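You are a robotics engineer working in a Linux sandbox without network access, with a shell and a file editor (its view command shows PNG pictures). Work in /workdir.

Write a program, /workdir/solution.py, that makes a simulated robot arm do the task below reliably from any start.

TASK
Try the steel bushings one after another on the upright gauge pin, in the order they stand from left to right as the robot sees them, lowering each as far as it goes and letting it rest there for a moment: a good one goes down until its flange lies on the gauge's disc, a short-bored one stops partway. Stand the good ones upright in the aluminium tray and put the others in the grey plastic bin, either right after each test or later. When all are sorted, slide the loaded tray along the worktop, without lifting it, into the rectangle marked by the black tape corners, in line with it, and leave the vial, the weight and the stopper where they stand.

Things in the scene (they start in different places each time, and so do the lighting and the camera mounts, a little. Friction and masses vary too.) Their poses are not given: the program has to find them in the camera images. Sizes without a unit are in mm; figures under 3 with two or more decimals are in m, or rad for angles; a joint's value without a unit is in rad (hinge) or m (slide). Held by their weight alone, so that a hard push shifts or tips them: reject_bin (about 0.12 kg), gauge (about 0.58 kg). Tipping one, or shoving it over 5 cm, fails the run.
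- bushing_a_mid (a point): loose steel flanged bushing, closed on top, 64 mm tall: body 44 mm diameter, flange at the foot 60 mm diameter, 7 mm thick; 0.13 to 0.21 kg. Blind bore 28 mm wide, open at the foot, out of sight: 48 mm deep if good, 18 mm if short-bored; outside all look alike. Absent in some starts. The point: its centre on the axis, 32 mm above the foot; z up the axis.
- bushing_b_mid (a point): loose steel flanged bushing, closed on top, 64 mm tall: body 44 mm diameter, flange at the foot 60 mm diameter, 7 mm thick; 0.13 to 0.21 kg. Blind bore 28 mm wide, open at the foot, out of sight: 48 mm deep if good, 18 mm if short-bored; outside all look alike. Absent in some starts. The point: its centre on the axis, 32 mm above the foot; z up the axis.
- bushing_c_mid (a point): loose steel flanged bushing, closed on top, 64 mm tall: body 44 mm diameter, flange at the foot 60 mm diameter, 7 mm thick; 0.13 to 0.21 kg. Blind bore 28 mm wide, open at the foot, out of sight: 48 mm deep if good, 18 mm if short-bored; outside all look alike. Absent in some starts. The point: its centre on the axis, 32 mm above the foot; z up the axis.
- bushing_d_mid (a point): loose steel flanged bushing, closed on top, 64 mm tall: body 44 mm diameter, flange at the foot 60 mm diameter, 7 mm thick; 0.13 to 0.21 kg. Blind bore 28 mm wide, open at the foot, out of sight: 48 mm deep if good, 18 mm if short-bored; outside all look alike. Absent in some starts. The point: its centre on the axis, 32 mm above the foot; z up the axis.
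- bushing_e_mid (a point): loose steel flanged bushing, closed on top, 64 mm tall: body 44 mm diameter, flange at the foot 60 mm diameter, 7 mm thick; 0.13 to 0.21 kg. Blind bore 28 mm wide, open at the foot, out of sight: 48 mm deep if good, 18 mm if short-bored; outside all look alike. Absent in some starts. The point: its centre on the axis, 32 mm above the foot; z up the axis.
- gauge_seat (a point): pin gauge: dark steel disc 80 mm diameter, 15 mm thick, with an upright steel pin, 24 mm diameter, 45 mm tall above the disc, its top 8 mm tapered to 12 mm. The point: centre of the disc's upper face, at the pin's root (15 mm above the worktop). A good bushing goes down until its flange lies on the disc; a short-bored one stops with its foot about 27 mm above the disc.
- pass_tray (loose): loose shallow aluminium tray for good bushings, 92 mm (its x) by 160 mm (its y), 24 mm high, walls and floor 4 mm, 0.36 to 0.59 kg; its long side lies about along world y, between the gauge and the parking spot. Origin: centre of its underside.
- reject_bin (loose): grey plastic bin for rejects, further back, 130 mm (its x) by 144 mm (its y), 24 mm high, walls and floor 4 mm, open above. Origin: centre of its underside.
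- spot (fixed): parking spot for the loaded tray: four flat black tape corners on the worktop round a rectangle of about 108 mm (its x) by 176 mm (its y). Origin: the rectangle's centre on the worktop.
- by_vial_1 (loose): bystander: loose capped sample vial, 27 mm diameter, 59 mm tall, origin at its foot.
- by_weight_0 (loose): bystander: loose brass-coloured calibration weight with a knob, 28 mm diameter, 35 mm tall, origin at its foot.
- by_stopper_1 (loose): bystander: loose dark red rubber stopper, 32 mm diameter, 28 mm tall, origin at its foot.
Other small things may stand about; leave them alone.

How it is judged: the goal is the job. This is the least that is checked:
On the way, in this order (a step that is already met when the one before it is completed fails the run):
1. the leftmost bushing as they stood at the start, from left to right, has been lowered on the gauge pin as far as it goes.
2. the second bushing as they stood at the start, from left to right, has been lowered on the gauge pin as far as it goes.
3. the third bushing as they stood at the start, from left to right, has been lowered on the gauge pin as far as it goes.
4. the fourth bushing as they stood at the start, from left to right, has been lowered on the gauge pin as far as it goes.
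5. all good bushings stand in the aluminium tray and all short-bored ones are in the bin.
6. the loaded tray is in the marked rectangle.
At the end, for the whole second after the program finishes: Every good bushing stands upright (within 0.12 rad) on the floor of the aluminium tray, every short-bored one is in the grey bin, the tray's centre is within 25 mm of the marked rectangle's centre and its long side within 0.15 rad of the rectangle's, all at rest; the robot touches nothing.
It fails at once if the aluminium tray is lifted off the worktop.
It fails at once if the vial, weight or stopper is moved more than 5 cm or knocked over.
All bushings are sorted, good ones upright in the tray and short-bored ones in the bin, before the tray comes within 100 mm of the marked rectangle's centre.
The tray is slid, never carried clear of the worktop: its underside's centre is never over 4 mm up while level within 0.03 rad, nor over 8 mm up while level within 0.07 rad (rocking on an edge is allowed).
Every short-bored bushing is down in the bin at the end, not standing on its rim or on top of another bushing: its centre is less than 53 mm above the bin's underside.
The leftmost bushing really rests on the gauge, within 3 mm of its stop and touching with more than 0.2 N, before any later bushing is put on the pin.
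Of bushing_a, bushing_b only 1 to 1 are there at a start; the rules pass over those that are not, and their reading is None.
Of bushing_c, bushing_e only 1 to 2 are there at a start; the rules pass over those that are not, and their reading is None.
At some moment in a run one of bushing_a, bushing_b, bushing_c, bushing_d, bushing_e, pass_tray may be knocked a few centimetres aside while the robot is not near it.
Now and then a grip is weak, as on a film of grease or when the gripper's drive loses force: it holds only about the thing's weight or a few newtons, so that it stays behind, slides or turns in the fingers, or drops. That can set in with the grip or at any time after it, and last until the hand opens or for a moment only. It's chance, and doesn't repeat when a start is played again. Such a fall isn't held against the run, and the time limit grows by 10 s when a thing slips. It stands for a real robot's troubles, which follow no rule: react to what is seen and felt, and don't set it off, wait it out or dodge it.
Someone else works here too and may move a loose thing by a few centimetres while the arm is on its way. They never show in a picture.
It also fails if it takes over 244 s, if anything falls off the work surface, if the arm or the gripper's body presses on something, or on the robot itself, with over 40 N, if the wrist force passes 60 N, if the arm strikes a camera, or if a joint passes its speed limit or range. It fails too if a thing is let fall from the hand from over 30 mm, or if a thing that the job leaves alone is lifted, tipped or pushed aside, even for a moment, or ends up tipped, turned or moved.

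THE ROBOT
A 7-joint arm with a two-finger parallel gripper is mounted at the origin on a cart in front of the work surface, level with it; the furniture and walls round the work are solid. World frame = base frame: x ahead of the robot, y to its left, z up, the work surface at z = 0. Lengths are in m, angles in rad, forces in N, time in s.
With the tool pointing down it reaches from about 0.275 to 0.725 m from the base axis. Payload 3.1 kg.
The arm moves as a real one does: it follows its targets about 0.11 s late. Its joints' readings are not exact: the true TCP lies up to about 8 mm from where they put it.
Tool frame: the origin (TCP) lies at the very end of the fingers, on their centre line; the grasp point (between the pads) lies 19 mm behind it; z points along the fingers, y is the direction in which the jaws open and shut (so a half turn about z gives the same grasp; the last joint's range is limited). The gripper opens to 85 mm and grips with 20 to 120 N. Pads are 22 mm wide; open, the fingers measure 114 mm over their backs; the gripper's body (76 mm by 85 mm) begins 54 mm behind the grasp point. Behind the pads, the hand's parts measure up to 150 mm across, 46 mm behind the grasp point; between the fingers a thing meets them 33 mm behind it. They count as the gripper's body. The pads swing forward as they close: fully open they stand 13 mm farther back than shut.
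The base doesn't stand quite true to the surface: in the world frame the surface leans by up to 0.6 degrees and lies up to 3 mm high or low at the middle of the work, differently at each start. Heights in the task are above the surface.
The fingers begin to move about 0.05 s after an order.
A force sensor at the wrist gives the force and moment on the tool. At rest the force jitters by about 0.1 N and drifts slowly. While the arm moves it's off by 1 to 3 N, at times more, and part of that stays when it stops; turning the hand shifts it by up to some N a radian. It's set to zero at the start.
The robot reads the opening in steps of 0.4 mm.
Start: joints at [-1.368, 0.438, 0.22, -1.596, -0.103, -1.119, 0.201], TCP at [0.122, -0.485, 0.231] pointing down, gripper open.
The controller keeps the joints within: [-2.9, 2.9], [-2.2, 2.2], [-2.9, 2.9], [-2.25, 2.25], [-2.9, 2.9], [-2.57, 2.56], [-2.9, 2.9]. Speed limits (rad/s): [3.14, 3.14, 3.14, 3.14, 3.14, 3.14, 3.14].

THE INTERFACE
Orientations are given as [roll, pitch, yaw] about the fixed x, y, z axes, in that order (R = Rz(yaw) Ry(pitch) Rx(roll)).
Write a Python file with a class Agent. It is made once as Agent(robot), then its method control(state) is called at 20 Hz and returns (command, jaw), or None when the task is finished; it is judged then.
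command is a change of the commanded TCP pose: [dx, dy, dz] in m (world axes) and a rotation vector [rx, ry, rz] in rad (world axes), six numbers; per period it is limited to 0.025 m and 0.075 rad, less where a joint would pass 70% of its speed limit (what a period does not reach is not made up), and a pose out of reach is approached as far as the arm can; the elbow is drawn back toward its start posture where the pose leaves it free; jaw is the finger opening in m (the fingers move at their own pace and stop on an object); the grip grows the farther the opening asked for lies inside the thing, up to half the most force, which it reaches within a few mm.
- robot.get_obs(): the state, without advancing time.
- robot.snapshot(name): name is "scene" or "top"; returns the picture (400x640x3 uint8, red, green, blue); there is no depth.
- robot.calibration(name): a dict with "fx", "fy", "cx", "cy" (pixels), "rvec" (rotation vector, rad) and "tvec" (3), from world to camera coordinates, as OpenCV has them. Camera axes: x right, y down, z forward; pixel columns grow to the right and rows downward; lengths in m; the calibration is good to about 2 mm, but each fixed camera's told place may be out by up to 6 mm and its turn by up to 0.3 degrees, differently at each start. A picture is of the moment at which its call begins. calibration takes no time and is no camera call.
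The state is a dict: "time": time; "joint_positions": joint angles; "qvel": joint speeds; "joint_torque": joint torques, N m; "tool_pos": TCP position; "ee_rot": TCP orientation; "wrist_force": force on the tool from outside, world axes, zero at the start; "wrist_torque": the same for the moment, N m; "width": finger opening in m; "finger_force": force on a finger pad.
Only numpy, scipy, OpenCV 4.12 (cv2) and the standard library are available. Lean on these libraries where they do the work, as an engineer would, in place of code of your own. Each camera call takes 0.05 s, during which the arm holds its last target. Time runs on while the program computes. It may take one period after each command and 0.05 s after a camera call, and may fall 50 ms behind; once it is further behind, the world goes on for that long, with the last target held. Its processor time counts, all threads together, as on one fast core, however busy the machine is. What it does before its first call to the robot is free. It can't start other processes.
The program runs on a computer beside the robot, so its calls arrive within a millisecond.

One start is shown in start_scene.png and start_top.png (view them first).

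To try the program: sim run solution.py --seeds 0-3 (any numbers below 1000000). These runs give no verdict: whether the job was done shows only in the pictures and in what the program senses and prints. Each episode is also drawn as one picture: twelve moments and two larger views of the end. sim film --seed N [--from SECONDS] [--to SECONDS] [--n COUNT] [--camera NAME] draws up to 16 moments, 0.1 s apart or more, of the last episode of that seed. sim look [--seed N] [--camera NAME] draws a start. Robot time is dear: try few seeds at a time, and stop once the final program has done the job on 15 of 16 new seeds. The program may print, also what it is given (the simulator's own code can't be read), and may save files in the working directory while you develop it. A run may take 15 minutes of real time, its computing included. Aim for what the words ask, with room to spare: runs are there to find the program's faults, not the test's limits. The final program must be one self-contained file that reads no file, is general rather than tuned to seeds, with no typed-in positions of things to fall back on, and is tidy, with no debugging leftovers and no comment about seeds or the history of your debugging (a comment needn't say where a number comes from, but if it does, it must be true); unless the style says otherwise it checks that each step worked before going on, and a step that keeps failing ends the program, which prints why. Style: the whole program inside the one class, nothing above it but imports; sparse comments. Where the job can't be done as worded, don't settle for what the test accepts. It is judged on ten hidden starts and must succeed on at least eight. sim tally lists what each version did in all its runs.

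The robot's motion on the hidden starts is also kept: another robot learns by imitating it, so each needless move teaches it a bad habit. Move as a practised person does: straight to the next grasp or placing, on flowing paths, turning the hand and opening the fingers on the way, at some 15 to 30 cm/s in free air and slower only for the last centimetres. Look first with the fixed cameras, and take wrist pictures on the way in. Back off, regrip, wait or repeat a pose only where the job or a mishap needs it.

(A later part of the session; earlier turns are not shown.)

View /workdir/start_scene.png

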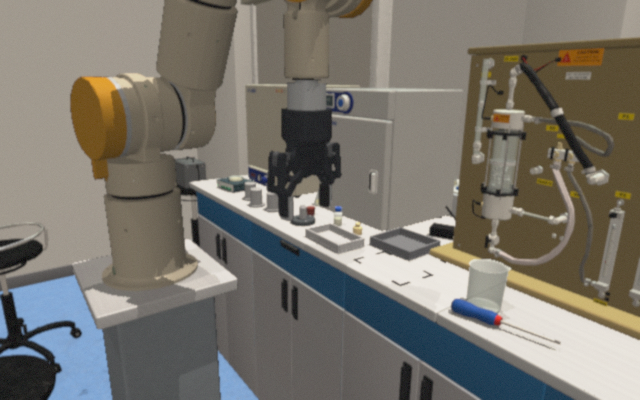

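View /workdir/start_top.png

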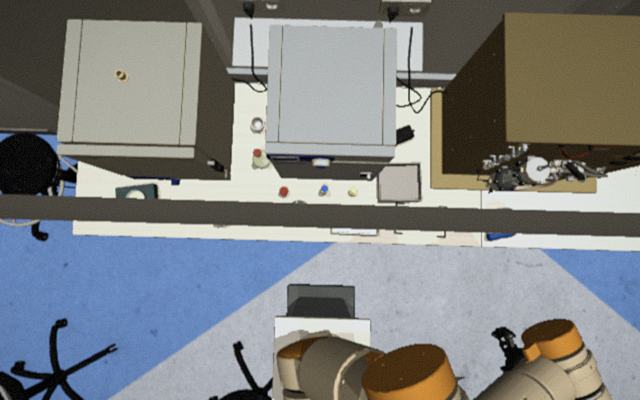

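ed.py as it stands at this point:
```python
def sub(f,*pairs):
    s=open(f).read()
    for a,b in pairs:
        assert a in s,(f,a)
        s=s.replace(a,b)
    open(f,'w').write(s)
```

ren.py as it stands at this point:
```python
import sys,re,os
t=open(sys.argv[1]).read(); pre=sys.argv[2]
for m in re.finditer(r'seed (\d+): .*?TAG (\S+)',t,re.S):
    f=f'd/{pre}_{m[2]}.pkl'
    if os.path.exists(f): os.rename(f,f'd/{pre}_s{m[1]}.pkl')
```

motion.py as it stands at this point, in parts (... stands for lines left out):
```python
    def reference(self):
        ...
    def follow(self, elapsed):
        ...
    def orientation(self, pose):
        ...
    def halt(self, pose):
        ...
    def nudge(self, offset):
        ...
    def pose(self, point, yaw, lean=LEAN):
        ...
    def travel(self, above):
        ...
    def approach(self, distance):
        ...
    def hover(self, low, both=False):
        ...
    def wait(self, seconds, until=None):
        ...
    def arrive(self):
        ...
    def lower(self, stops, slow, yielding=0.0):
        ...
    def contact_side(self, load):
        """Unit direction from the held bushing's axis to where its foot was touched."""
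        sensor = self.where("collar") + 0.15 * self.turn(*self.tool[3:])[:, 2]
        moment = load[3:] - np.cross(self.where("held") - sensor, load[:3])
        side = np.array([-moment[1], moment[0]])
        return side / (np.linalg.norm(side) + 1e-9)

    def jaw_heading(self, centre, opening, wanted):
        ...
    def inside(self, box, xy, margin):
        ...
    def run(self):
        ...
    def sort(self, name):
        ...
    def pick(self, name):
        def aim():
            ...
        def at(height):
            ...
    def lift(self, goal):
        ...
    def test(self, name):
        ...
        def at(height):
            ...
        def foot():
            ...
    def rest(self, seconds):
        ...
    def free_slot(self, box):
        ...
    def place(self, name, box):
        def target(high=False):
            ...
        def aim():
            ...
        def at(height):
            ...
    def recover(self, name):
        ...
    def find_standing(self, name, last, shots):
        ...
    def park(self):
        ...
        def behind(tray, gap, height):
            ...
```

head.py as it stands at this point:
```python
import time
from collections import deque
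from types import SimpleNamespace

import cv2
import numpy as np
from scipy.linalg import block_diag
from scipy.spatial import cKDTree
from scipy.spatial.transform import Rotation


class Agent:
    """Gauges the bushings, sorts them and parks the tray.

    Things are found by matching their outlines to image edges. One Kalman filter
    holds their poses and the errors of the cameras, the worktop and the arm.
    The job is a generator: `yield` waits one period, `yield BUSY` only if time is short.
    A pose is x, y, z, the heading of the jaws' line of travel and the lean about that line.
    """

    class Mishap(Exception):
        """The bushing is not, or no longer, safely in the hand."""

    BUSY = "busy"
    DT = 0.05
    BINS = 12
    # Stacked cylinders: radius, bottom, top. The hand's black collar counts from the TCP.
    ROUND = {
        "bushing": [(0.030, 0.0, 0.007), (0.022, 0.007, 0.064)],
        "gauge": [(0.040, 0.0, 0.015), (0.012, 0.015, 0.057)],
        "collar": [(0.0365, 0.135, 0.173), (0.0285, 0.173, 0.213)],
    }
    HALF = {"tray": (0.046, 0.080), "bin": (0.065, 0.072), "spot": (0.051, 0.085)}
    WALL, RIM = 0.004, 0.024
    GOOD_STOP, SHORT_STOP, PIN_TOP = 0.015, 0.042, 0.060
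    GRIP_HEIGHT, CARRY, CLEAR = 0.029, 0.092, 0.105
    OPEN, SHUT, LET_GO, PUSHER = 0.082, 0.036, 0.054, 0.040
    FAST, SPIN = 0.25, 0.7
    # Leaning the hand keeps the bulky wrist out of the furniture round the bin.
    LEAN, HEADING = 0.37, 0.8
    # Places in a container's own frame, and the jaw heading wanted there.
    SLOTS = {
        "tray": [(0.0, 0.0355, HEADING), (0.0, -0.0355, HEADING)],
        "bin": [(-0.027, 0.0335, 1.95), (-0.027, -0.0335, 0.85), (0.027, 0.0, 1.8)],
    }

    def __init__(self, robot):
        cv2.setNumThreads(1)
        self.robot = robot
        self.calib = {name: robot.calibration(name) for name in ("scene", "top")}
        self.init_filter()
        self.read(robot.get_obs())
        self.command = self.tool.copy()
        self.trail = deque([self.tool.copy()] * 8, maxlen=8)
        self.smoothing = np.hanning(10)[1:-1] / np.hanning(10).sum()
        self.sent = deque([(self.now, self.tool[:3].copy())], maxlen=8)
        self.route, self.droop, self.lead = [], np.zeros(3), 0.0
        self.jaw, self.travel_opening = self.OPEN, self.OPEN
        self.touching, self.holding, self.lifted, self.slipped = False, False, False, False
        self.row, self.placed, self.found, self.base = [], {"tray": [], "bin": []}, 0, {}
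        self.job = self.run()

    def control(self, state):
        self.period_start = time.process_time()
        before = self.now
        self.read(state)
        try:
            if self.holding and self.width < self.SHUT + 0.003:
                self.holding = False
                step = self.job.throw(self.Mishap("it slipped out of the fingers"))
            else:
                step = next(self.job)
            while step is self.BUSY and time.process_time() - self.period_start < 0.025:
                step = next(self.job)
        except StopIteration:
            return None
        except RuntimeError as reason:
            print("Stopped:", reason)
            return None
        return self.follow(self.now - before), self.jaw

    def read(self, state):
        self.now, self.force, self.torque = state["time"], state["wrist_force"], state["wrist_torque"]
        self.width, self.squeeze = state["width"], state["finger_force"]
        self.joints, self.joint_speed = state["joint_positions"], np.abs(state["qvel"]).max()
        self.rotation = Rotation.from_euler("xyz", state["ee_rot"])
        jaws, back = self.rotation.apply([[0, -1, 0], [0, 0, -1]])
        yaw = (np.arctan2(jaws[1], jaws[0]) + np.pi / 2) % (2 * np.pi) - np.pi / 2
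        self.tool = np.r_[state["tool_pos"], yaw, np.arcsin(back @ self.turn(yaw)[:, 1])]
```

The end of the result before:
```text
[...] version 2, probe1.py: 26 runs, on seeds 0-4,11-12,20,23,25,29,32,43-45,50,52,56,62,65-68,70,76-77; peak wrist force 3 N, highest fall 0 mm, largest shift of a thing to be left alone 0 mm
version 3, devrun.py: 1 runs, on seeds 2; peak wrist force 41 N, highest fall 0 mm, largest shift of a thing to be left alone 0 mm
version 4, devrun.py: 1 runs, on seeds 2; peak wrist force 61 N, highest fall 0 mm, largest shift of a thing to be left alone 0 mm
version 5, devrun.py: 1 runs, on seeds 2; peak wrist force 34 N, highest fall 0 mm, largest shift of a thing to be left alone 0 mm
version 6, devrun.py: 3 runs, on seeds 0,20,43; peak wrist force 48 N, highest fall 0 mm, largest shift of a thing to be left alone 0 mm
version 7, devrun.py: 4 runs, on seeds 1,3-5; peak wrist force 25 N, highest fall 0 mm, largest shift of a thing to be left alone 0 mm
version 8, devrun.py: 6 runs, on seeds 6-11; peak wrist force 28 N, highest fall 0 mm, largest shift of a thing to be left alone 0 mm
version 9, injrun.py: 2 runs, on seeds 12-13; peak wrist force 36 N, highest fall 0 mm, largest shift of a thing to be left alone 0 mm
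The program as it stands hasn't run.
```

```bash
cd /workdir; sed -n 190,284p motion.py; sed -n 255,276p vision.py; cat log.txt; ls; cat pl.py
```

```text
    def pick(self, name):
        def aim():
            wanted = self.SLOTS["bin"][0][2] if self.inside("bin", self.get(name), -0.03) else self.HEADING
            return self.jaw_heading(self.where(name), self.OPEN, wanted)

        def at(height):
            ahead = self.turn(yaw)[:, 1] * 0.019 * np.sin(self.LEAN)
            return self.pose(self.where(name) + (0, 0, height) - ahead, yaw)

        yaw, self.travel_opening = aim(), self.OPEN
        self.lifted = False
        self.travel(at(self.CLEAR))
        if np.linalg.norm((at(0) - self.tool)[:2]) > 0.15:
            # One look before the hand's shadow gets there.
            yield from self.approach(0.09)
            yield from self.track(name, [(yield from self.snap("scene"))])
            yaw = aim()
            self.travel(at(self.CLEAR))
        shots = yield from self.hover(at(0.082), both=True)
        yield from self.watch_hand(shots[0])
        expected = self.get(name)
        yield from self.track(name, shots)
        if np.linalg.norm(self.get(name) - expected) > 0.008:
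            yaw = aim()
        self.jaw = self.OPEN
        if (yield from self.lower([(at(0.065), 0.12), (at(0.046), 0.055), (at(self.GRIP_HEIGHT), 0.08)], 0.0)) is not None:
            raise self.Mishap("a finger came down on something")
        self.jaw = self.SHUT
        yield from self.wait(0.8, lambda: self.squeeze > 15)
        self.touching = True
        yield from self.wait(0.1)
        if not (0.040 < self.width < 0.047 and self.squeeze > 15):
            raise self.Mishap("the grip is not firm")
        self.row = [b for b in self.row if b != name]
        self.holding, self.lifted, self.slipped = True, True, False
        self.reset("held", [0, 0, -self.GRIP_HEIGHT], [0.0005, 0.02, 0.02])
        self.constrain(lambda: ((self.where("held") - self.where(name)) @ self.turn(self.tool[3]))[1:],
                       ["held", "arm", "worktop", name], [0.001, 0.0003])

    def lift(self, goal):
        """Sets off with the bushing, but puts it back if the grip fails on the way up."""
        home = self.trail[-1]
        self.travel(goal())
        yield from self.wait(0.2)
        self.touching = False
        yield from self.wait(0.8, lambda: self.squeeze < 15 or np.linalg.norm((self.trail[-1] - home)[:2]) > 0.002)
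        if self.squeeze < 15:
            yield from self.lower([(home, 0.04)], home[2] + 0.03)
            raise self.Mishap("the grip is giving way")
        yield from self.watch_hand((yield from self.snap("scene")))
        if self.slipped:
            self.travel(goal())

    def test(self, name):
        """Lowers the held bushing on the pin and returns the container it belongs in."""
        def at(height):
            return self.pose(self.on_top(self.get("gauge"), height), yaw)

        def foot():
            return self.where("held")[2] - self.where("gauge")[2]

        yaw = self.jaw_heading(self.where("gauge"), self.LET_GO, self.HEADING)
        yield from self.lift(lambda: at(self.CARRY))
        shots = yield from self.hover(at(0.074))
        yield from self.watch_hand(shots[0])
        yield from self.track("gauge", shots)
        for _ in range(6):
            stops = [(at(0.066), 0.06), (at(0.048), 0.03), (at(0.037), 0.02), (at(0.021), 0.04), (at(0.005), 0.018)]
            load = yield from self.lower(stops, at(0.064)[2], 0.0003)
            self.touching = True
            yield from self.rest(0.2)
            shots = yield from self.snap_both()
            yield from self.watch_hand(shots[0])
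            for box, stop in (("tray", self.GOOD_STOP), ("bin", self.SHORT_STOP)):
                if -0.011 < foot() - stop < 0.0085:
                    if abs(foot() - stop) > 0.004:
                        self.reset("held", self.get("held"), [0.0005, 0.003, 0.01])
                    self.constrain(lambda: self.where("held") - self.on_top(self.get("gauge"), stop),
                                   ["held", "arm", "worktop", "gauge"], [0.0015, 0.0015, 0.0007])
                    if self.squeeze < 15:
                        raise self.Mishap("the grip is giving way")
                    yield from self.rest(0.1)
                    for thing in [box] + self.placed[box]:
                        yield from self.track(thing, shots)
                    yield from self.rest(0.1)
                    return box
            print(f"{self.now:.1f} s: {name} stuck {1000 * foot():.0f} mm up; trying again")
            if load is not None and foot() > 0.05:
                miss = np.clip(0.009 - 0.75 * (self.PIN_TOP - foot()), 0.003, 0.009)
                self.reset("gauge", self.where("held")[:2] + miss * self.contact_side(load), [0.003] * 2)
            self.route = [(np.r_[self.trail[-1][:2], at(0.068)[2], self.trail[-1][3:]], 0.08)]
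            yield from self.arrive()
            self.touching = False
        raise RuntimeError(f"cannot get {name} down the pin")

    def support(self, view, kind, centres, yaw=0.0, spacing=0.007, bare=True):
        """Edge support, in pixels of outline, for a thing at each of some nearby centres."""
        points, normal, length = self.outline(view.camera, kind, centres.mean(0), self.turn(yaw), spacing)
        layer = np.rint(np.arctan2(normal[:, 1], normal[:, 0]) * self.BINS / np.pi).astype(np.int32) % self.BINS
        if bare and kind == "bushing" and view.camera == "scene":
            # A bushing's smooth side shows no level edges.
            sight = self.eye("scene") - centres[0]
            side = np.stack(np.meshgrid(0.02, (-0.012, 0, 0.012), np.arange(0.018, 0.054, 0.004)), -1).reshape(-1, 3)
            points = np.vstack([points, side @ self.turn(np.arctan2(sight[1], sight[0])).T])
            layer, length = np.r_[layer, np.full(len(side), self.BINS)], np.r_[length, np.full(len(side), 1.3)]
        rot, shift = self.camera(view.camera)
        c = self.calib[view.camera]
        u0, v0 = 2 * ((c["cx"], c["cy"]) - view.origin) + 0.5
        lens = np.array([[2 * c["fx"], 0, u0], [0, 2 * c["fy"], v0], [0, 0, 1]])
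        a, b = np.float32((centres @ rot.T + shift) @ lens.T), np.float32(points @ rot.T @ lens.T)
        u, v, depth = (a[:, k, None] + b[:, k] for k in range(3))
        height, width = view.blind.shape
        u = (u / depth).astype(np.int32).clip(0, width - 1)
        v = (v / depth).astype(np.int32).clip(0, height - 1)
        return view.maps.take((layer * height + v) * width + u) @ np.float32(length)

    def search(self, views, kind, low, high, step, yaws=(0.0,), height=0.0):
seed 12: ran (26.02 s, 0.07 s of it while the program computed)
  peaks (forces smoothed over 0.04 s; joint_speed as a share of its limit): {'wrist_N': 19.39, 'joint_speed': 0.58}; upsets: ['bushing_c knocked at 13.6 s']
  printed:
    TAG 0.02640
    INJ gauge (0.008, 0.009)
    9.7 s: bushing 1 stuck 58 mm up; trying again
    11.4 s: bushing 1 stuck 54 mm up; trying again
    13.0 s: bushing 1 stuck 55 mm up; trying again
    15.8 s: bushing 1 is short-bored
    INJ box
    19.4 s: bushing 1 caught 22 mm up in the bin; trying again
    20.6 s: bushing 1 caught 22 mm up in the bin; trying again
    21.8 s: bushing 1 caught 22 mm up in the bin; trying again
    23.1 s: bushing 1 caught 21 mm up in the bin; trying again
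    24.3 s: bushing 1 caught 20 mm up in the bin; trying again
    Stopped: cannot set bushing 1 down in the bin
seed 13: ran (19.37 s, 0.07 s of it while the program computed)
  peaks (forces smoothed over 0.04 s; joint_speed as a share of its limit): {'wrist_N': 36.11, 'joint_speed': 0.27}; upsets: ['gauge was moved 32 mm at 2.6 s']
  printed:
    TAG 0.06340
    8.4 s: gauge has moved by 28 mm
    INJ gauge (0.008, 0.009)
    9.7 s: bushing 1 stuck 58 mm up; trying again
    11.3 s: bushing 1 stuck 59 mm up; trying again
    12.9 s: bushing 1 stuck 58 mm up; trying again
    14.5 s: bushing 1 stuck 59 mm up; trying again
    16.1 s: bushing 1 stuck 58 mm up; trying again
    17.6 s: bushing 1 stuck 59 mm up; trying again
    Stopped: cannot get bushing 1 down the pin
seed 12 drawn, picture: /workdir/pics/film_46_12.png
seed 13 drawn, picture: /workdir/pics/film_46_13.png
2 run
alllogs.txt
an.py
cl.py
d
dev.py
devrun.py
ed.py
fin.py
fs.py
go.sh
head.py
inj.py
injrun.py
k2.py
k3.py
k4.py
kin.py
ks.py
ld.py
log.txt
log1.txt
motion.py
oh.py
ov.py
pics
pl.py
probe0.py
probe1.py
ren.py
solution.py
start_scene.png
start_top.png
th.py
th2.py
tt.py
tt2.py
tv.py
tv2.py
tv3.py
tv4.py
v.py
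v2.py
v3.py
vision.bak
vision.py
import pickle,sys,numpy as np
np.set_printoptions(suppress=True,linewidth=200)
from ld import load
L=load(sys.argv[1])
if len(sys.argv)>2:
  for st,ref,cmd,jaw,n,dr in L['st']:
    if float(sys.argv[2])<=st['time']<=float(sys.argv[3]): print('%.2f'%st['time'],(st['tool_pos']*1e3).round(1),'ref',(ref[:3]*1e3).round(1),'F',st['wrist_force'].round(1),'T',(st['wrist_torque']*1e3).round().astype(int),'w%.1f ff%.0f'%(st['width']*1e3,st['finger_force']),n)
else:
  for t,c,n,r,l in L['ev']: print('%.2f'%t,c,n,r,*([l[0].round(2),l[1].round(2)] if l else []))
  for n,i in L['slot'].items(): print(n,(L['mean'][i]*1e3).round(1))
```

```bash
cd /workdir; python3 pl.py 13 8.6 10.0; python3 pl.py 12 18.6 19.6
```

```bash
cd /workdir; cat ld.py; ls d/*.pkl | head -60; cat tt2.py
```

```text
8.62 [521.9  80.4 118.4] ref [514.7  69.5 110.6] F [ 0.5  2.  -2.1] T [485 316  55] w42.6 ff61 sort/test/lower
8.67 [519.2  75.1 114.8] ref [513.6  67.4 108.8] F [ 1.3  0.1 -2.1] T [293 333 -12] w42.6 ff61 sort/test/lower
8.72 [516.5  70.7 111.9] ref [513.   66.2 106.5] F [-0.6 -0.4 -1.8] T [319 382 -23] w42.6 ff61 sort/test/lower
8.77 [514.4  67.2 109.6] ref [512.8  65.8 103.9] F [-0.3 -0.6 -1.9] T [284 384 -31] w42.6 ff61 sort/test/lower
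8.82 [513.   64.9 107.6] ref [512.7  65.7 101.3] F [-1.1 -0.9 -2. ] T [268 383 -43] w42.6 ff61 sort/test/lower
8.87 [512.4  64.2 105.4] ref [512.7  65.7  99. ] F [-0.8 -0.6 -1.6] T [290 373 -22] w42.6 ff61 sort/test/lower
8.92 [512.4  64.5 102.9] ref [512.7  65.7  97. ] F [-0.8 -0.1 -2.1] T [314 346 -11] w42.6 ff61 sort/test/lower
8.97 [512.3  65.2 100.1] ref [512.7  65.7  95.3] F [-1.1  0.3 -2.3] T [372 320  17] w42.6 ff61 sort/test/lower
9.02 [511.8  65.6  97.3] ref [512.7  65.7  93.7] F [-0.1  0.1 -2.3] T [372 375  -6] w42.6 ff61 sort/test/lower
9.07 [511.5  65.6  95.2] ref [512.7  65.7  92.2] F [-0.1 -0.2 -2.1] T [369 356  11] w42.6 ff61 sort/test/lower
9.12 [511.3  65.4  93.6] ref [512.7  65.7  90.7] F [-0.1 -0.5 -1.6] T [352 335  -9] w42.6 ff61 sort/test/lower
9.17 [510.9  65.1  92.1] ref [512.7  65.7  89.2] F [ 0.   0.3 -1.9] T [359 340   1] w42.6 ff61 sort/test/lower
9.22 [510.6  64.7  90.9] ref [512.7  65.7  90.9] F [-2.   1.9  8.7] T [-4 92  9] w42.6 ff62 sort/test/lower/wait
9.27 [511.7  64.4  90.9] ref [512.7  65.7  90.9] F [-2.5  0.7 12.1] T [-427  278 -117] w42.6 ff62 sort/test/lower/wait
9.32 [512.4  64.2  90.9] ref [512.7  65.7  91. ] F [-2.3 -0.1 13.8] T [-689  271 -164] w42.6 ff62 sort/test/rest
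9.37 [512.5  64.4  91. ] ref [512.7  65.7  90.9] F [-0.9 -1.1  4.2] T [-321  183  -78] w42.6 ff61 sort/test/rest
9.42 [512.5  64.8  91.1] ref [512.7  65.7  90.9] F [ 0.1 -0.7  3.4] T [-214   98  -23] w42.6 ff61 sort/test/rest
9.47 [512.4  65.2  91.1] ref [512.7  65.7  90.8] F [ 0.  -0.3  1.1] T [ 56 177  -5] w42.6 ff61 sort/test/rest
9.52 [512.4  65.2  91.1] ref [512.7  65.7  90.8] F [-0.  -0.6  2.8] T [-97 112 -20] w42.6 ff61 sort/test/snap_both/snap/snap
9.57 [512.4  65.1  91.1] ref [512.7  65.7  90.8] F [-0.3 -0.4  3.2] T [-53 193 -33] w42.6 ff61 sort/test/snap_both/snap/snap
9.67 [512.6  65.2  91.1] ref [512.7  65.7  91.4] F [-0.9 -0.5  5.1] T [-255  292  -92] w42.6 ff62 sort/test/arrive
9.77 [512.7  65.3  91.1] ref [512.7  65.7  92.5] F [-1.  -0.8  5.6] T [-344  262  -96] w42.6 ff62 sort/test/arrive
9.82 [512.7  65.3  91.1] ref [512.7  65.7  94.2] F [-0.7 -1.2  3.7] T [-242  205  -60] w42.6 ff61 sort/test/arrive/wait
9.87 [512.7  65.7  91.1] ref [512.7  65.7  96.2] F [-0.1 -1.   2.8] T [-147  183  -50] w42.6 ff61 sort/test/arrive/wait
9.92 [512.8  66.4  91.1] ref [512.7  65.7  98.1] F [-0.1 -0.6  2.9] T [-120  201  -37] w42.6 ff61 sort/test/arrive/wait
9.97 [512.5  66.5  91.3] ref [512.7  65.7  99.5] F [ 0.6  0.9 -2.6] T [450 309  34] w42.6 ff61 sort/test/arrive/wait
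18.62 [ 590.2 -228.8   99.5] ref [ 585.9 -227.7   79.2] F [-1. -1. -0.] T [-153  409    1] w42.2 ff61 sort/place/lower
18.67 [ 587.9 -228.8   93.6] ref [ 585.9 -227.7   73.4] F [-0.8 -0.1 -1.1] T [-144  437   -5] w42.2 ff61 sort/place/lower
18.72 [ 586.4 -228.6   86.6] ref [ 585.9 -227.7   68.8] F [-0.4  0.4 -0.7] T [-167  458   -2] w42.2 ff61 sort/place/lower
18.77 [ 585.5 -227.9   79.6] ref [ 585.9 -227.7   65.2] F [ 0.  -0.2 -0.5] T [-198  365  -28] w42.2 ff61 sort/place/lower
18.82 [ 583.9 -226.5   72.5] ref [ 585.9 -227.7   62.2] F [-0.4  0.6 -0.8] T [-162  439   -4] w42.2 ff61 sort/place/lower
18.87 [ 582.7 -225.    66.6] ref [ 585.9 -227.7   59.7] F [-0.7  0.7 -2.3] T [-124  512   30] w42.2 ff61 sort/place/lower
18.92 [ 583.2 -224.6   62.9] ref [ 585.9 -227.7   57.2] F [-0.5 -0.1 -1.5] T [-130  465   15] w42.2 ff61 sort/place/lower
18.97 [ 584.6 -225.    60.8] ref [ 585.9 -227.7   54.7] F [ 0.1  0.5 -1.4] T [-156  430   -3] w42.2 ff61 sort/place/lower
19.02 [ 586.  -225.7   59.4] ref [ 585.8 -227.6   52.3] F [-0.1 -0.1 -1.2] T [-160  374    8] w42.2 ff61 sort/place/lower
19.07 [ 587.  -226.6   57.9] ref [ 585.5 -227.3   50.2] F [ 0.1 -0.1 -1.1] T [-164  377    1] w42.2 ff61 sort/place/lower
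19.12 [ 587.3 -227.1   56. ] ref [ 585.  -226.8   48.4] F [-0.2 -0.3 -0.7] T [-168  380   -2] w42.2 ff61 sort/place/lower
19.17 [ 587.  -227.3   53.7] ref [ 584.2 -226.    47. ] F [-0.4  0.1 -1.5] T [-181  402  -19] w42.2 ff61 sort/place/lower
19.22 [ 586.6 -227.2   51.5] ref [ 584.2 -226.    54.5] F [-0.6  0.1  7.6] T [176 -99 -68] w42.2 ff62 sort/place/lower/wait
19.27 [ 587.7 -227.3   50.9] ref [ 584.2 -226.    54.5] F [ 1.4 -1.2 14.3] T [ 480 -563 -105] w42.2 ff62 sort/place/lower/wait
19.32 [ 587.5 -226.6   51. ] ref [ 584.2 -226.    54.5] F [ 1.9 -2.4  9. ] T [-225 -386 -187] w42.2 ff62 sort/place/snap/snap
19.37 [ 586.7 -225.5   51.3] ref [ 584.2 -226.    54.9] F [ 0.9 -0.7  1. ] T [-183  145  -74] w42.2 ff61 sort/place/arrive
19.47 [ 585.  -224.3   52. ] ref [ 584.2 -226.    55.7] F [ 0.1  0.3 -1.1] T [-119  407    7] w42.2 ff61 sort/place/arrive/wait
19.52 [ 584.6 -224.7   52.4] ref [ 584.2 -226.    56.8] F [-0.3 -0.1 -1.6] T [-166  427   -7] w42.2 ff61 sort/place/arrive/wait
19.57 [ 584.3 -224.9   53.1] ref [ 584.2 -226.    58.1] F [-0.4 -0.4 -1.4] T [-178  430   -5] w42.2 ff61 sort/place/arrive/wait
```

```text
import pickle
def load(s):
    f=open(f'd/r_s{s}.pkl','rb'); L=pickle.load(f)
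    try:
        while 1:
            for k,v in pickle.load(f).items():
                if isinstance(v,list): L[k]+=v
                else: L[k]=v
    except (EOFError,pickle.UnpicklingError): return L
d/p0_0.0504.pkl
d/p0_0.0564.pkl
d/p1_s0.pkl
d/p1_s1.pkl
d/p1_s11.pkl
d/p1_s12.pkl
d/p1_s2.pkl
d/p1_s20.pkl
d/p1_s23.pkl
d/p1_s25.pkl
d/p1_s29.pkl
d/p1_s3.pkl
d/p1_s32.pkl
d/p1_s4.pkl
d/p1_s43.pkl
d/p1_s44.pkl
d/p1_s45.pkl
d/p1_s50.pkl
d/p1_s52.pkl
d/p1_s56.pkl
d/p1_s62.pkl
d/p1_s65.pkl
d/p1_s66.pkl
d/p1_s67.pkl
d/p1_s68.pkl
d/p1_s70.pkl
d/p1_s76.pkl
d/p1_s77.pkl
d/r_s0.pkl
d/r_s1.pkl
d/r_s10.pkl
d/r_s11.pkl
d/r_s12.pkl
d/r_s13.pkl
d/r_s2.pkl
d/r_s20.pkl
d/r_s3.pkl
d/r_s4.pkl
d/r_s43.pkl
d/r_s5.pkl
d/r_s6.pkl
d/r_s7.pkl
d/r_s8.pkl
d/r_s9.pkl
import sys
from tv import *
from ld import load
T=[]
for s in sys.argv[1:]:
  L=load(s); a=Agent.__new__(Agent); a.calib=L['cal']; a.base={}; ph={round(x[0]['time'],2):x[4] for x in L['st']}; out=[]
  for i,(t,sh,mean,slot) in enumerate(L['shots']):
    k=[v for u,v in ph.items() if u<t-.051][-1]
    if sh.camera=='scene' and 'pick/hover' in k:
      a.mean,a.slot=L['shots'][i+1][2].copy(),L['shots'][i+1][3]
      B=[n for n in a.slot if n.startswith('bush')]; n=min(B,key=lambda n:np.linalg.norm(a.get(n)-sh.tool[:2])); c=a.where(n)
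      v=run(a.views_round([sh],c,[.1,.1],[b for b in B if b!=n]))
      r=run(a.search(v,'bushing',c-.055,c+.055,.003)); d=np.linalg.norm(r[:,:2]-c[:2],axis=1); w=r[d>.018]; w=w[w[:,3].argmax()]
      if r[d<.006,3].max()-w[3]>3: continue
      o=a.project('scene',c).astype(int)-[18,28]; sc=9
      im=cv2.resize(sh.image[o[1]:o[1]+40,o[0]:o[0]+36],None,fx=sc,fy=sc,interpolation=cv2.INTER_CUBIC); i2=im.copy()
      for q,wt in zip((v[0].pixel-o+.5)*sc,v[0].weight): cv2.circle(i2,q.astype(int),1,(int(255*wt),int(255*wt),0),-1)
      for cc,col in ((c,(255,0,0)),(a.on_top(w),(0,0,255))):
        for q in (a.project('scene',cc+a.outline('scene','bushing',cc,np.eye(3),0.007)[0])-o+.5)*sc: cv2.circle(i2,q.astype(int),2,col,-1)
      cv2.putText(im,f'{s} {t:.1f}',(2,15),0,.5,(255,255,0),1); T.append(np.vstack([im,i2]))
T=(T+[T[0]*0]*12)[:12]
cv2.imwrite('d/o1.png',np.vstack([np.hstack(T[:6]),np.hstack(T[6:])])[...,::-1])
```

```bash
cd /workdir; cat > fl.py <<'E'
import numpy as np,sys
from ld import load
from scipy.spatial.transform import Rotation as R
np.set_printoptions(suppress=True,precision=3,linewidth=200)
for s in [0,1,3,4,5,6,7,8,9,10,11,12,13,20,43]:
  S=load(s)['st']; i=0
  while i<len(S)-10:
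    if S[i][4].endswith('test/lower') and not S[i+1][4].endswith('test/lower'):
      j=i
      while S[j-1][4].endswith('test/lower') and S[j][0]['tool_pos'][2]<0.0965: j-=1
      base=np.mean([np.r_[x[0]['wrist_force'],x[0]['wrist_torque']] for x in S[j-3:j+1]],0)
      seg=[x for x in S[i+1:i+12] if 'arrive' not in x[4] and 'test' in x[4]]
      W=np.array([np.r_[x[0]['wrist_force'],x[0]['wrist_torque']] for x in seg])-base
      w=W.mean(0); st=seg[-1][0]; back=-R.from_euler('xyz',st['ee_rot']).as_matrix()[:,2]
      z=st['tool_pos'][2]; h=back*[1,1,0]
      dz=-0.029+(0.018 if 0.06<z<0.08 else 0)
      c=0.019*h+[0,0,dz]
      A=np.cross(-back,w[:3]); b=w[3:]-np.cross(c,w[:3]); L=A@b/(A@A)
      def off(L):
        m=w[3:]-np.cross(c-L*back,w[:3]); return np.array([-m[1],m[0]])/w[2]*1e3
      print(s,'%.1f z%.0f'%(st['time'],z*1e3),w,'L %.3f'%L,off(.21).round(1))
    i+=1
E
python3 fl.py
```

```text
0 10.4 z75 [-0.891 -0.624 24.582 -1.334 -1.117 -0.071] L 0.218 [ 3.  -1.1]
0 23.4 z75 [-2.297  2.444 24.807 -0.692 -0.737  0.015] L 0.205 [-1.4  0.1]
0 36.6 z47 [-2.013 -0.595 11.867 -0.961 -0.02  -0.141] L 0.264 [-10.3 -21.9]
1 11.4 z47 [-0.879 -0.266  7.073 -0.54  -0.138 -0.062] L 0.262 [ -2.4 -20.2]
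1 22.8 z69 [-2.754 -0.243 18.448 -1.003 -0.283 -0.158] L 0.216 [-3.4 -3.5]
1 36.4 z45 [-2.44   1.322 22.514 -1.031 -0.316 -0.04 ] L 0.213 [-11.5 -10.4]
3 16.0 z45 [-0.481  0.919  7.265 -0.352 -0.149 -0.035] L 0.226 [-14.3 -29. ]
3 27.1 z68 [-3.196 -0.87  14.236 -0.932 -0.076 -0.189] L 0.226 [ 1.7 -5.1]
3 40.6 z44 [-0.476 -0.071  2.355 -0.055 -0.157  0.006] L 0.149 [62.7 31.9]
4 14.6 z50 [-0.637  0.002  9.419 -0.693 -0.217 -0.05 ] L 0.251 [-11.6 -25.9]
4 25.9 z48 [-1.283 -0.622  7.22  -0.557 -0.007 -0.069] L 0.228 [ -9. -10.]
4 36.0 z74 [ 0.383  0.067  5.143 -0.326 -0.292 -0.005] L 0.220 [ -7.8 -17.8]
5 10.3 z74 [-1.869 -0.684 10.515 -0.611 -0.212 -0.093] L 0.206 [7. 3.]
5 23.6 z73 [-3.467  0.695 21.036 -0.951 -0.294 -0.138] L 0.220 [-2.  -3.6]
5 36.9 z50 [-0.932 -0.94   5.936 -0.365 -0.183 -0.092] L 0.171 [16.3 22. ]
5 46.4 z73 [-3.959  2.726 18.258 -0.414 -0.164 -0.05 ] L 0.257 [ 3.7 -5.1]
6 10.3 z76 [-1.292  0.692  7.55  -0.234 -0.13  -0.029] L 0.227 [ 3. -2.]
6 23.6 z75 [-3.114  0.824 25.138 -1.023 -0.566 -0.082] L 0.203 [-1.9  0.7]
6 36.8 z52 [-2.095 -1.014 10.041 -0.535  0.125 -0.139] L 0.155 [-15.7  17.1]
6 46.2 z76 [-1.644  1.762 17.613 -0.498 -0.556  0.017] L 0.215 [ 0.8 -0.8]
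7 11.5 z48 [-1.012  0.294  8.131 -0.441 -0.224 -0.048] L 0.269 [  5.7 -14.5]
7 22.5 z72 [-2.676 -1.247  9.185 -0.688  0.075 -0.167] L 0.206 [2.3 0.9]
7 35.9 z48 [-0.891  2.175 20.749 -0.802 -0.701  0.067] L 0.220 [ -6.5 -13.8]
7 46.2 z73 [-2.873  1.365 17.11  -0.568 -0.239 -0.069] L 0.213 [-1.4 -1.6]
8 16.5 z46 [-0.448  0.002  6.722 -0.425 -0.123 -0.014] L 0.216 [-16.5 -15.5]
8 27.9 z71 [-1.393 -1.554 11.584 -0.894 -0.217 -0.145] L 0.208 [-6.2 -1.6]
8 41.6 z46 [-0.629 -0.244 12.361 -0.918 -0.353 -0.041] L 0.242 [ -9.6 -21.4]
8 52.3 z72 [ 0.145 -1.321 14.918 -0.926 -0.688 -0.06 ] L 0.193 [-5.6  4.6]
9 10.5 z73 [-1.816 -0.889 11.534 -0.824 -0.164 -0.138] L 0.229 [-3.2 -8.1]
9 23.7 z70 [-1.495 -2.273  7.629 -0.865 -0.072 -0.177] L 0.215 [ 0.4 -3.2]
9 37.2 z43 [-2.061 -0.607 12.825 -1.036 -0.033 -0.139] L 0.262 [-11.4 -22.2]
10 11.2 z49 [ 0.054  0.102  4.49  -0.3   -0.177 -0.009] L 0.225 [-13.1 -24. ]
10 22.3 z73 [-1.494 -0.471  5.616 -0.474 -0.056 -0.092] L 0.267 [ 15.1 -19.5]
10 35.9 z48 [-0.418  2.511 20.462 -0.721 -0.633  0.119] L 0.191 [-14.4 -14.4]
11 11.4 z44 [-0.687  0.587  6.427 -0.343 -0.239 -0.014] L 0.326 [ 11.5 -26.1]
11 22.8 z42 [-1.786 -0.656 12.115 -0.966  0.002 -0.148] L 0.246 [-17.3 -19.9]
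11 33.4 z68 [-0.499  1.566 19.962 -0.628 -0.847  0.059] L 0.202 [-2.5  0.4]
12 9.6 z91 [-0.375 -0.262  1.542 -0.166 -0.033 -0.027] L 0.262 [ 26.7 -21.2]
12 11.2 z87 [ 0.197 -0.322  0.066 -0.036 -0.015 -0.01 ] L 0.076 [-488.7  606.6]
12 12.9 z87 [-0.749 -0.786  1.181 -0.331  0.099 -0.075] L 0.280 [  9.2 -82. ]
12 15.6 z69 [-2.216 -1.871 13.446 -1.036 -0.18  -0.168] L 0.208 [-2.6 -0.3]
13 9.6 z91 [-0.296  0.013  8.249 -0.556 -0.178 -0.049] L 0.214 [-19.7 -19.2]
13 11.2 z90 [-0.975  3.511 30.904 -1.151 -0.983  0.061] L 0.204 [-11.  -14.7]
13 12.8 z90 [ 1.709  2.84  28.999 -0.609 -1.536  0.19 ] L 0.178 [-10.3   5.2]
13 14.3 z90 [-1.135  2.524 23.982 -0.63  -0.671  0.042] L 0.179 [-11.4  -2.1]
13 15.9 z90 [ 2.094  1.596 23.596 -0.532 -1.307  0.138] L 0.164 [-14.9  10.4]
13 17.5 z90 [-1.027  2.856 23.16  -0.471 -0.623  0.053] L 0.165 [-13.7  -0.2]
20 10.5 z73 [-0.131 -0.321  7.393 -0.374 -0.2   -0.044] L 0.166 [-19.2   6.1]
20 23.4 z72 [ 0.888  1.673 26.395 -0.978 -1.439  0.111] L 0.207 [-2.5 -2. ]
20 36.8 z44 [-0.604 -0.165 10.444 -0.763 -0.243 -0.037] L 0.235 [-13.9 -21.9]
43 10.8 z47 [-1.23  -0.577  8.661 -0.532 -0.332 -0.083] L 0.229 [20.4  1.2]
43 14.4 z47 [-0.055 -0.868  4.398 -0.422 -0.182 -0.068] L 0.212 [-5.7 -3.8]
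43 25.0 z72 [ 0.719  0.669  3.567  0.013 -0.398  0.089] L 0.251 [20.5 13.1]
43 38.0 z48 [-0.543  1.35   9.918 -0.319 -0.263  0.036] L 0.202 [-11.  -14.3]
43 48.1 z73 [-4.508  2.468 21.125 -0.629 -0.061 -0.131] L 0.234 [-3.  -5.3]
```

```bash
cd /workdir; python3 - <<'E'
from ed import sub
sub('motion.py',
("""                yield from self.wait(0.1)
                return np.r_[self.force, self.torque] - np.mean(recent, 0)
""","""                for _ in range(2):
                    yield
                    load += np.r_[self.force, self.torque] - np.mean(recent, 0)
                return load / 3
"""),
("""+ 0.15 * self.turn""","""+ self.SENSOR * self.turn"""))
sub('head.py',("    FAST, SPIN = 0.25, 0.7\n","    FAST, SPIN = 0.25, 0.7\n    SENSOR = 0.21  # the force sensor's distance behind the TCP\n"))
E
cat head.py vision.py motion.py dev.py inj.py > injrun.py; sim run injrun.py --seeds 12,13 > log.txt; python3 ren.py log.txt r; cat log.txt | tee -a alllogs.txt
```

```text
seed 12: stopped at 24.33 s: the arm or the gripper's body pressed on something with over 40 N (gripper body on drying_oven_c0) (24.33 s, 0.05 s of it while the program computed)
  peaks (forces smoothed over 0.04 s; joint_speed as a share of its limit): {'wrist_N': 41.62, 'joint_speed': 0.59}; upsets: ['bushing_c knocked at 13.6 s']
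  printed:
    TAG 0.02640
    INJ gauge (0.008, 0.009)
    9.7 s: bushing 1 stuck 59 mm up; trying again
    12.3 s: bushing 1 is short-bored
    INJ box
    15.9 s: bushing 1 caught 23 mm up in the bin; trying again
    17.1 s: bushing 1 caught 23 mm up in the bin; trying again
    18.4 s: bushing 1 caught 21 mm up in the bin; trying again
    21.4 s: bushing 2 has moved by 71 mm
seed 13: ran (51.8 s, 0.05 s of it while the program computed)
  peaks (forces smoothed over 0.04 s; joint_speed as a share of its limit): {'wrist_N': 39.55, 'joint_speed': 0.56}; upsets: ['gauge was moved 32 mm at 2.6 s', 'bushing_b knocked at 43.4 s']
  printed:
    TAG 0.06340
    8.3 s: gauge has moved by 28 mm
    INJ gauge (0.008, 0.009)
    9.7 s: bushing 1 stuck 59 mm up; trying again
    11.2 s: bushing 1 stuck 59 mm up; trying again
    13.7 s: bushing 1 is short-bored
    INJ box
    17.3 s: bushing 1 caught 24 mm up in the bin; trying again
    18.5 s: bushing 1 caught 24 mm up in the bin; trying again
    INJ gauge (-0.005, 0.003)
    30.1 s: bushing 2 is good
    INJ stays on gauge
    30.8 s: trouble with bushing 2: injected
    INJ gauge (0.002, -0.015)
    42.6 s: bushing 3 stuck 60 mm up; trying again
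    45.0 s: bin has moved by 20 mm
    45.1 s: bushing 3 is short-bored
    INJ drop
    48.1 s: trouble with bushing 3: injected drop
    Stopped: bushing 3 is lost or has fallen over
seed 12 drawn, picture: /workdir/pics/film_48_12.png
seed 13 drawn, picture: /workdir/pics/film_48_13.png
2 run
```

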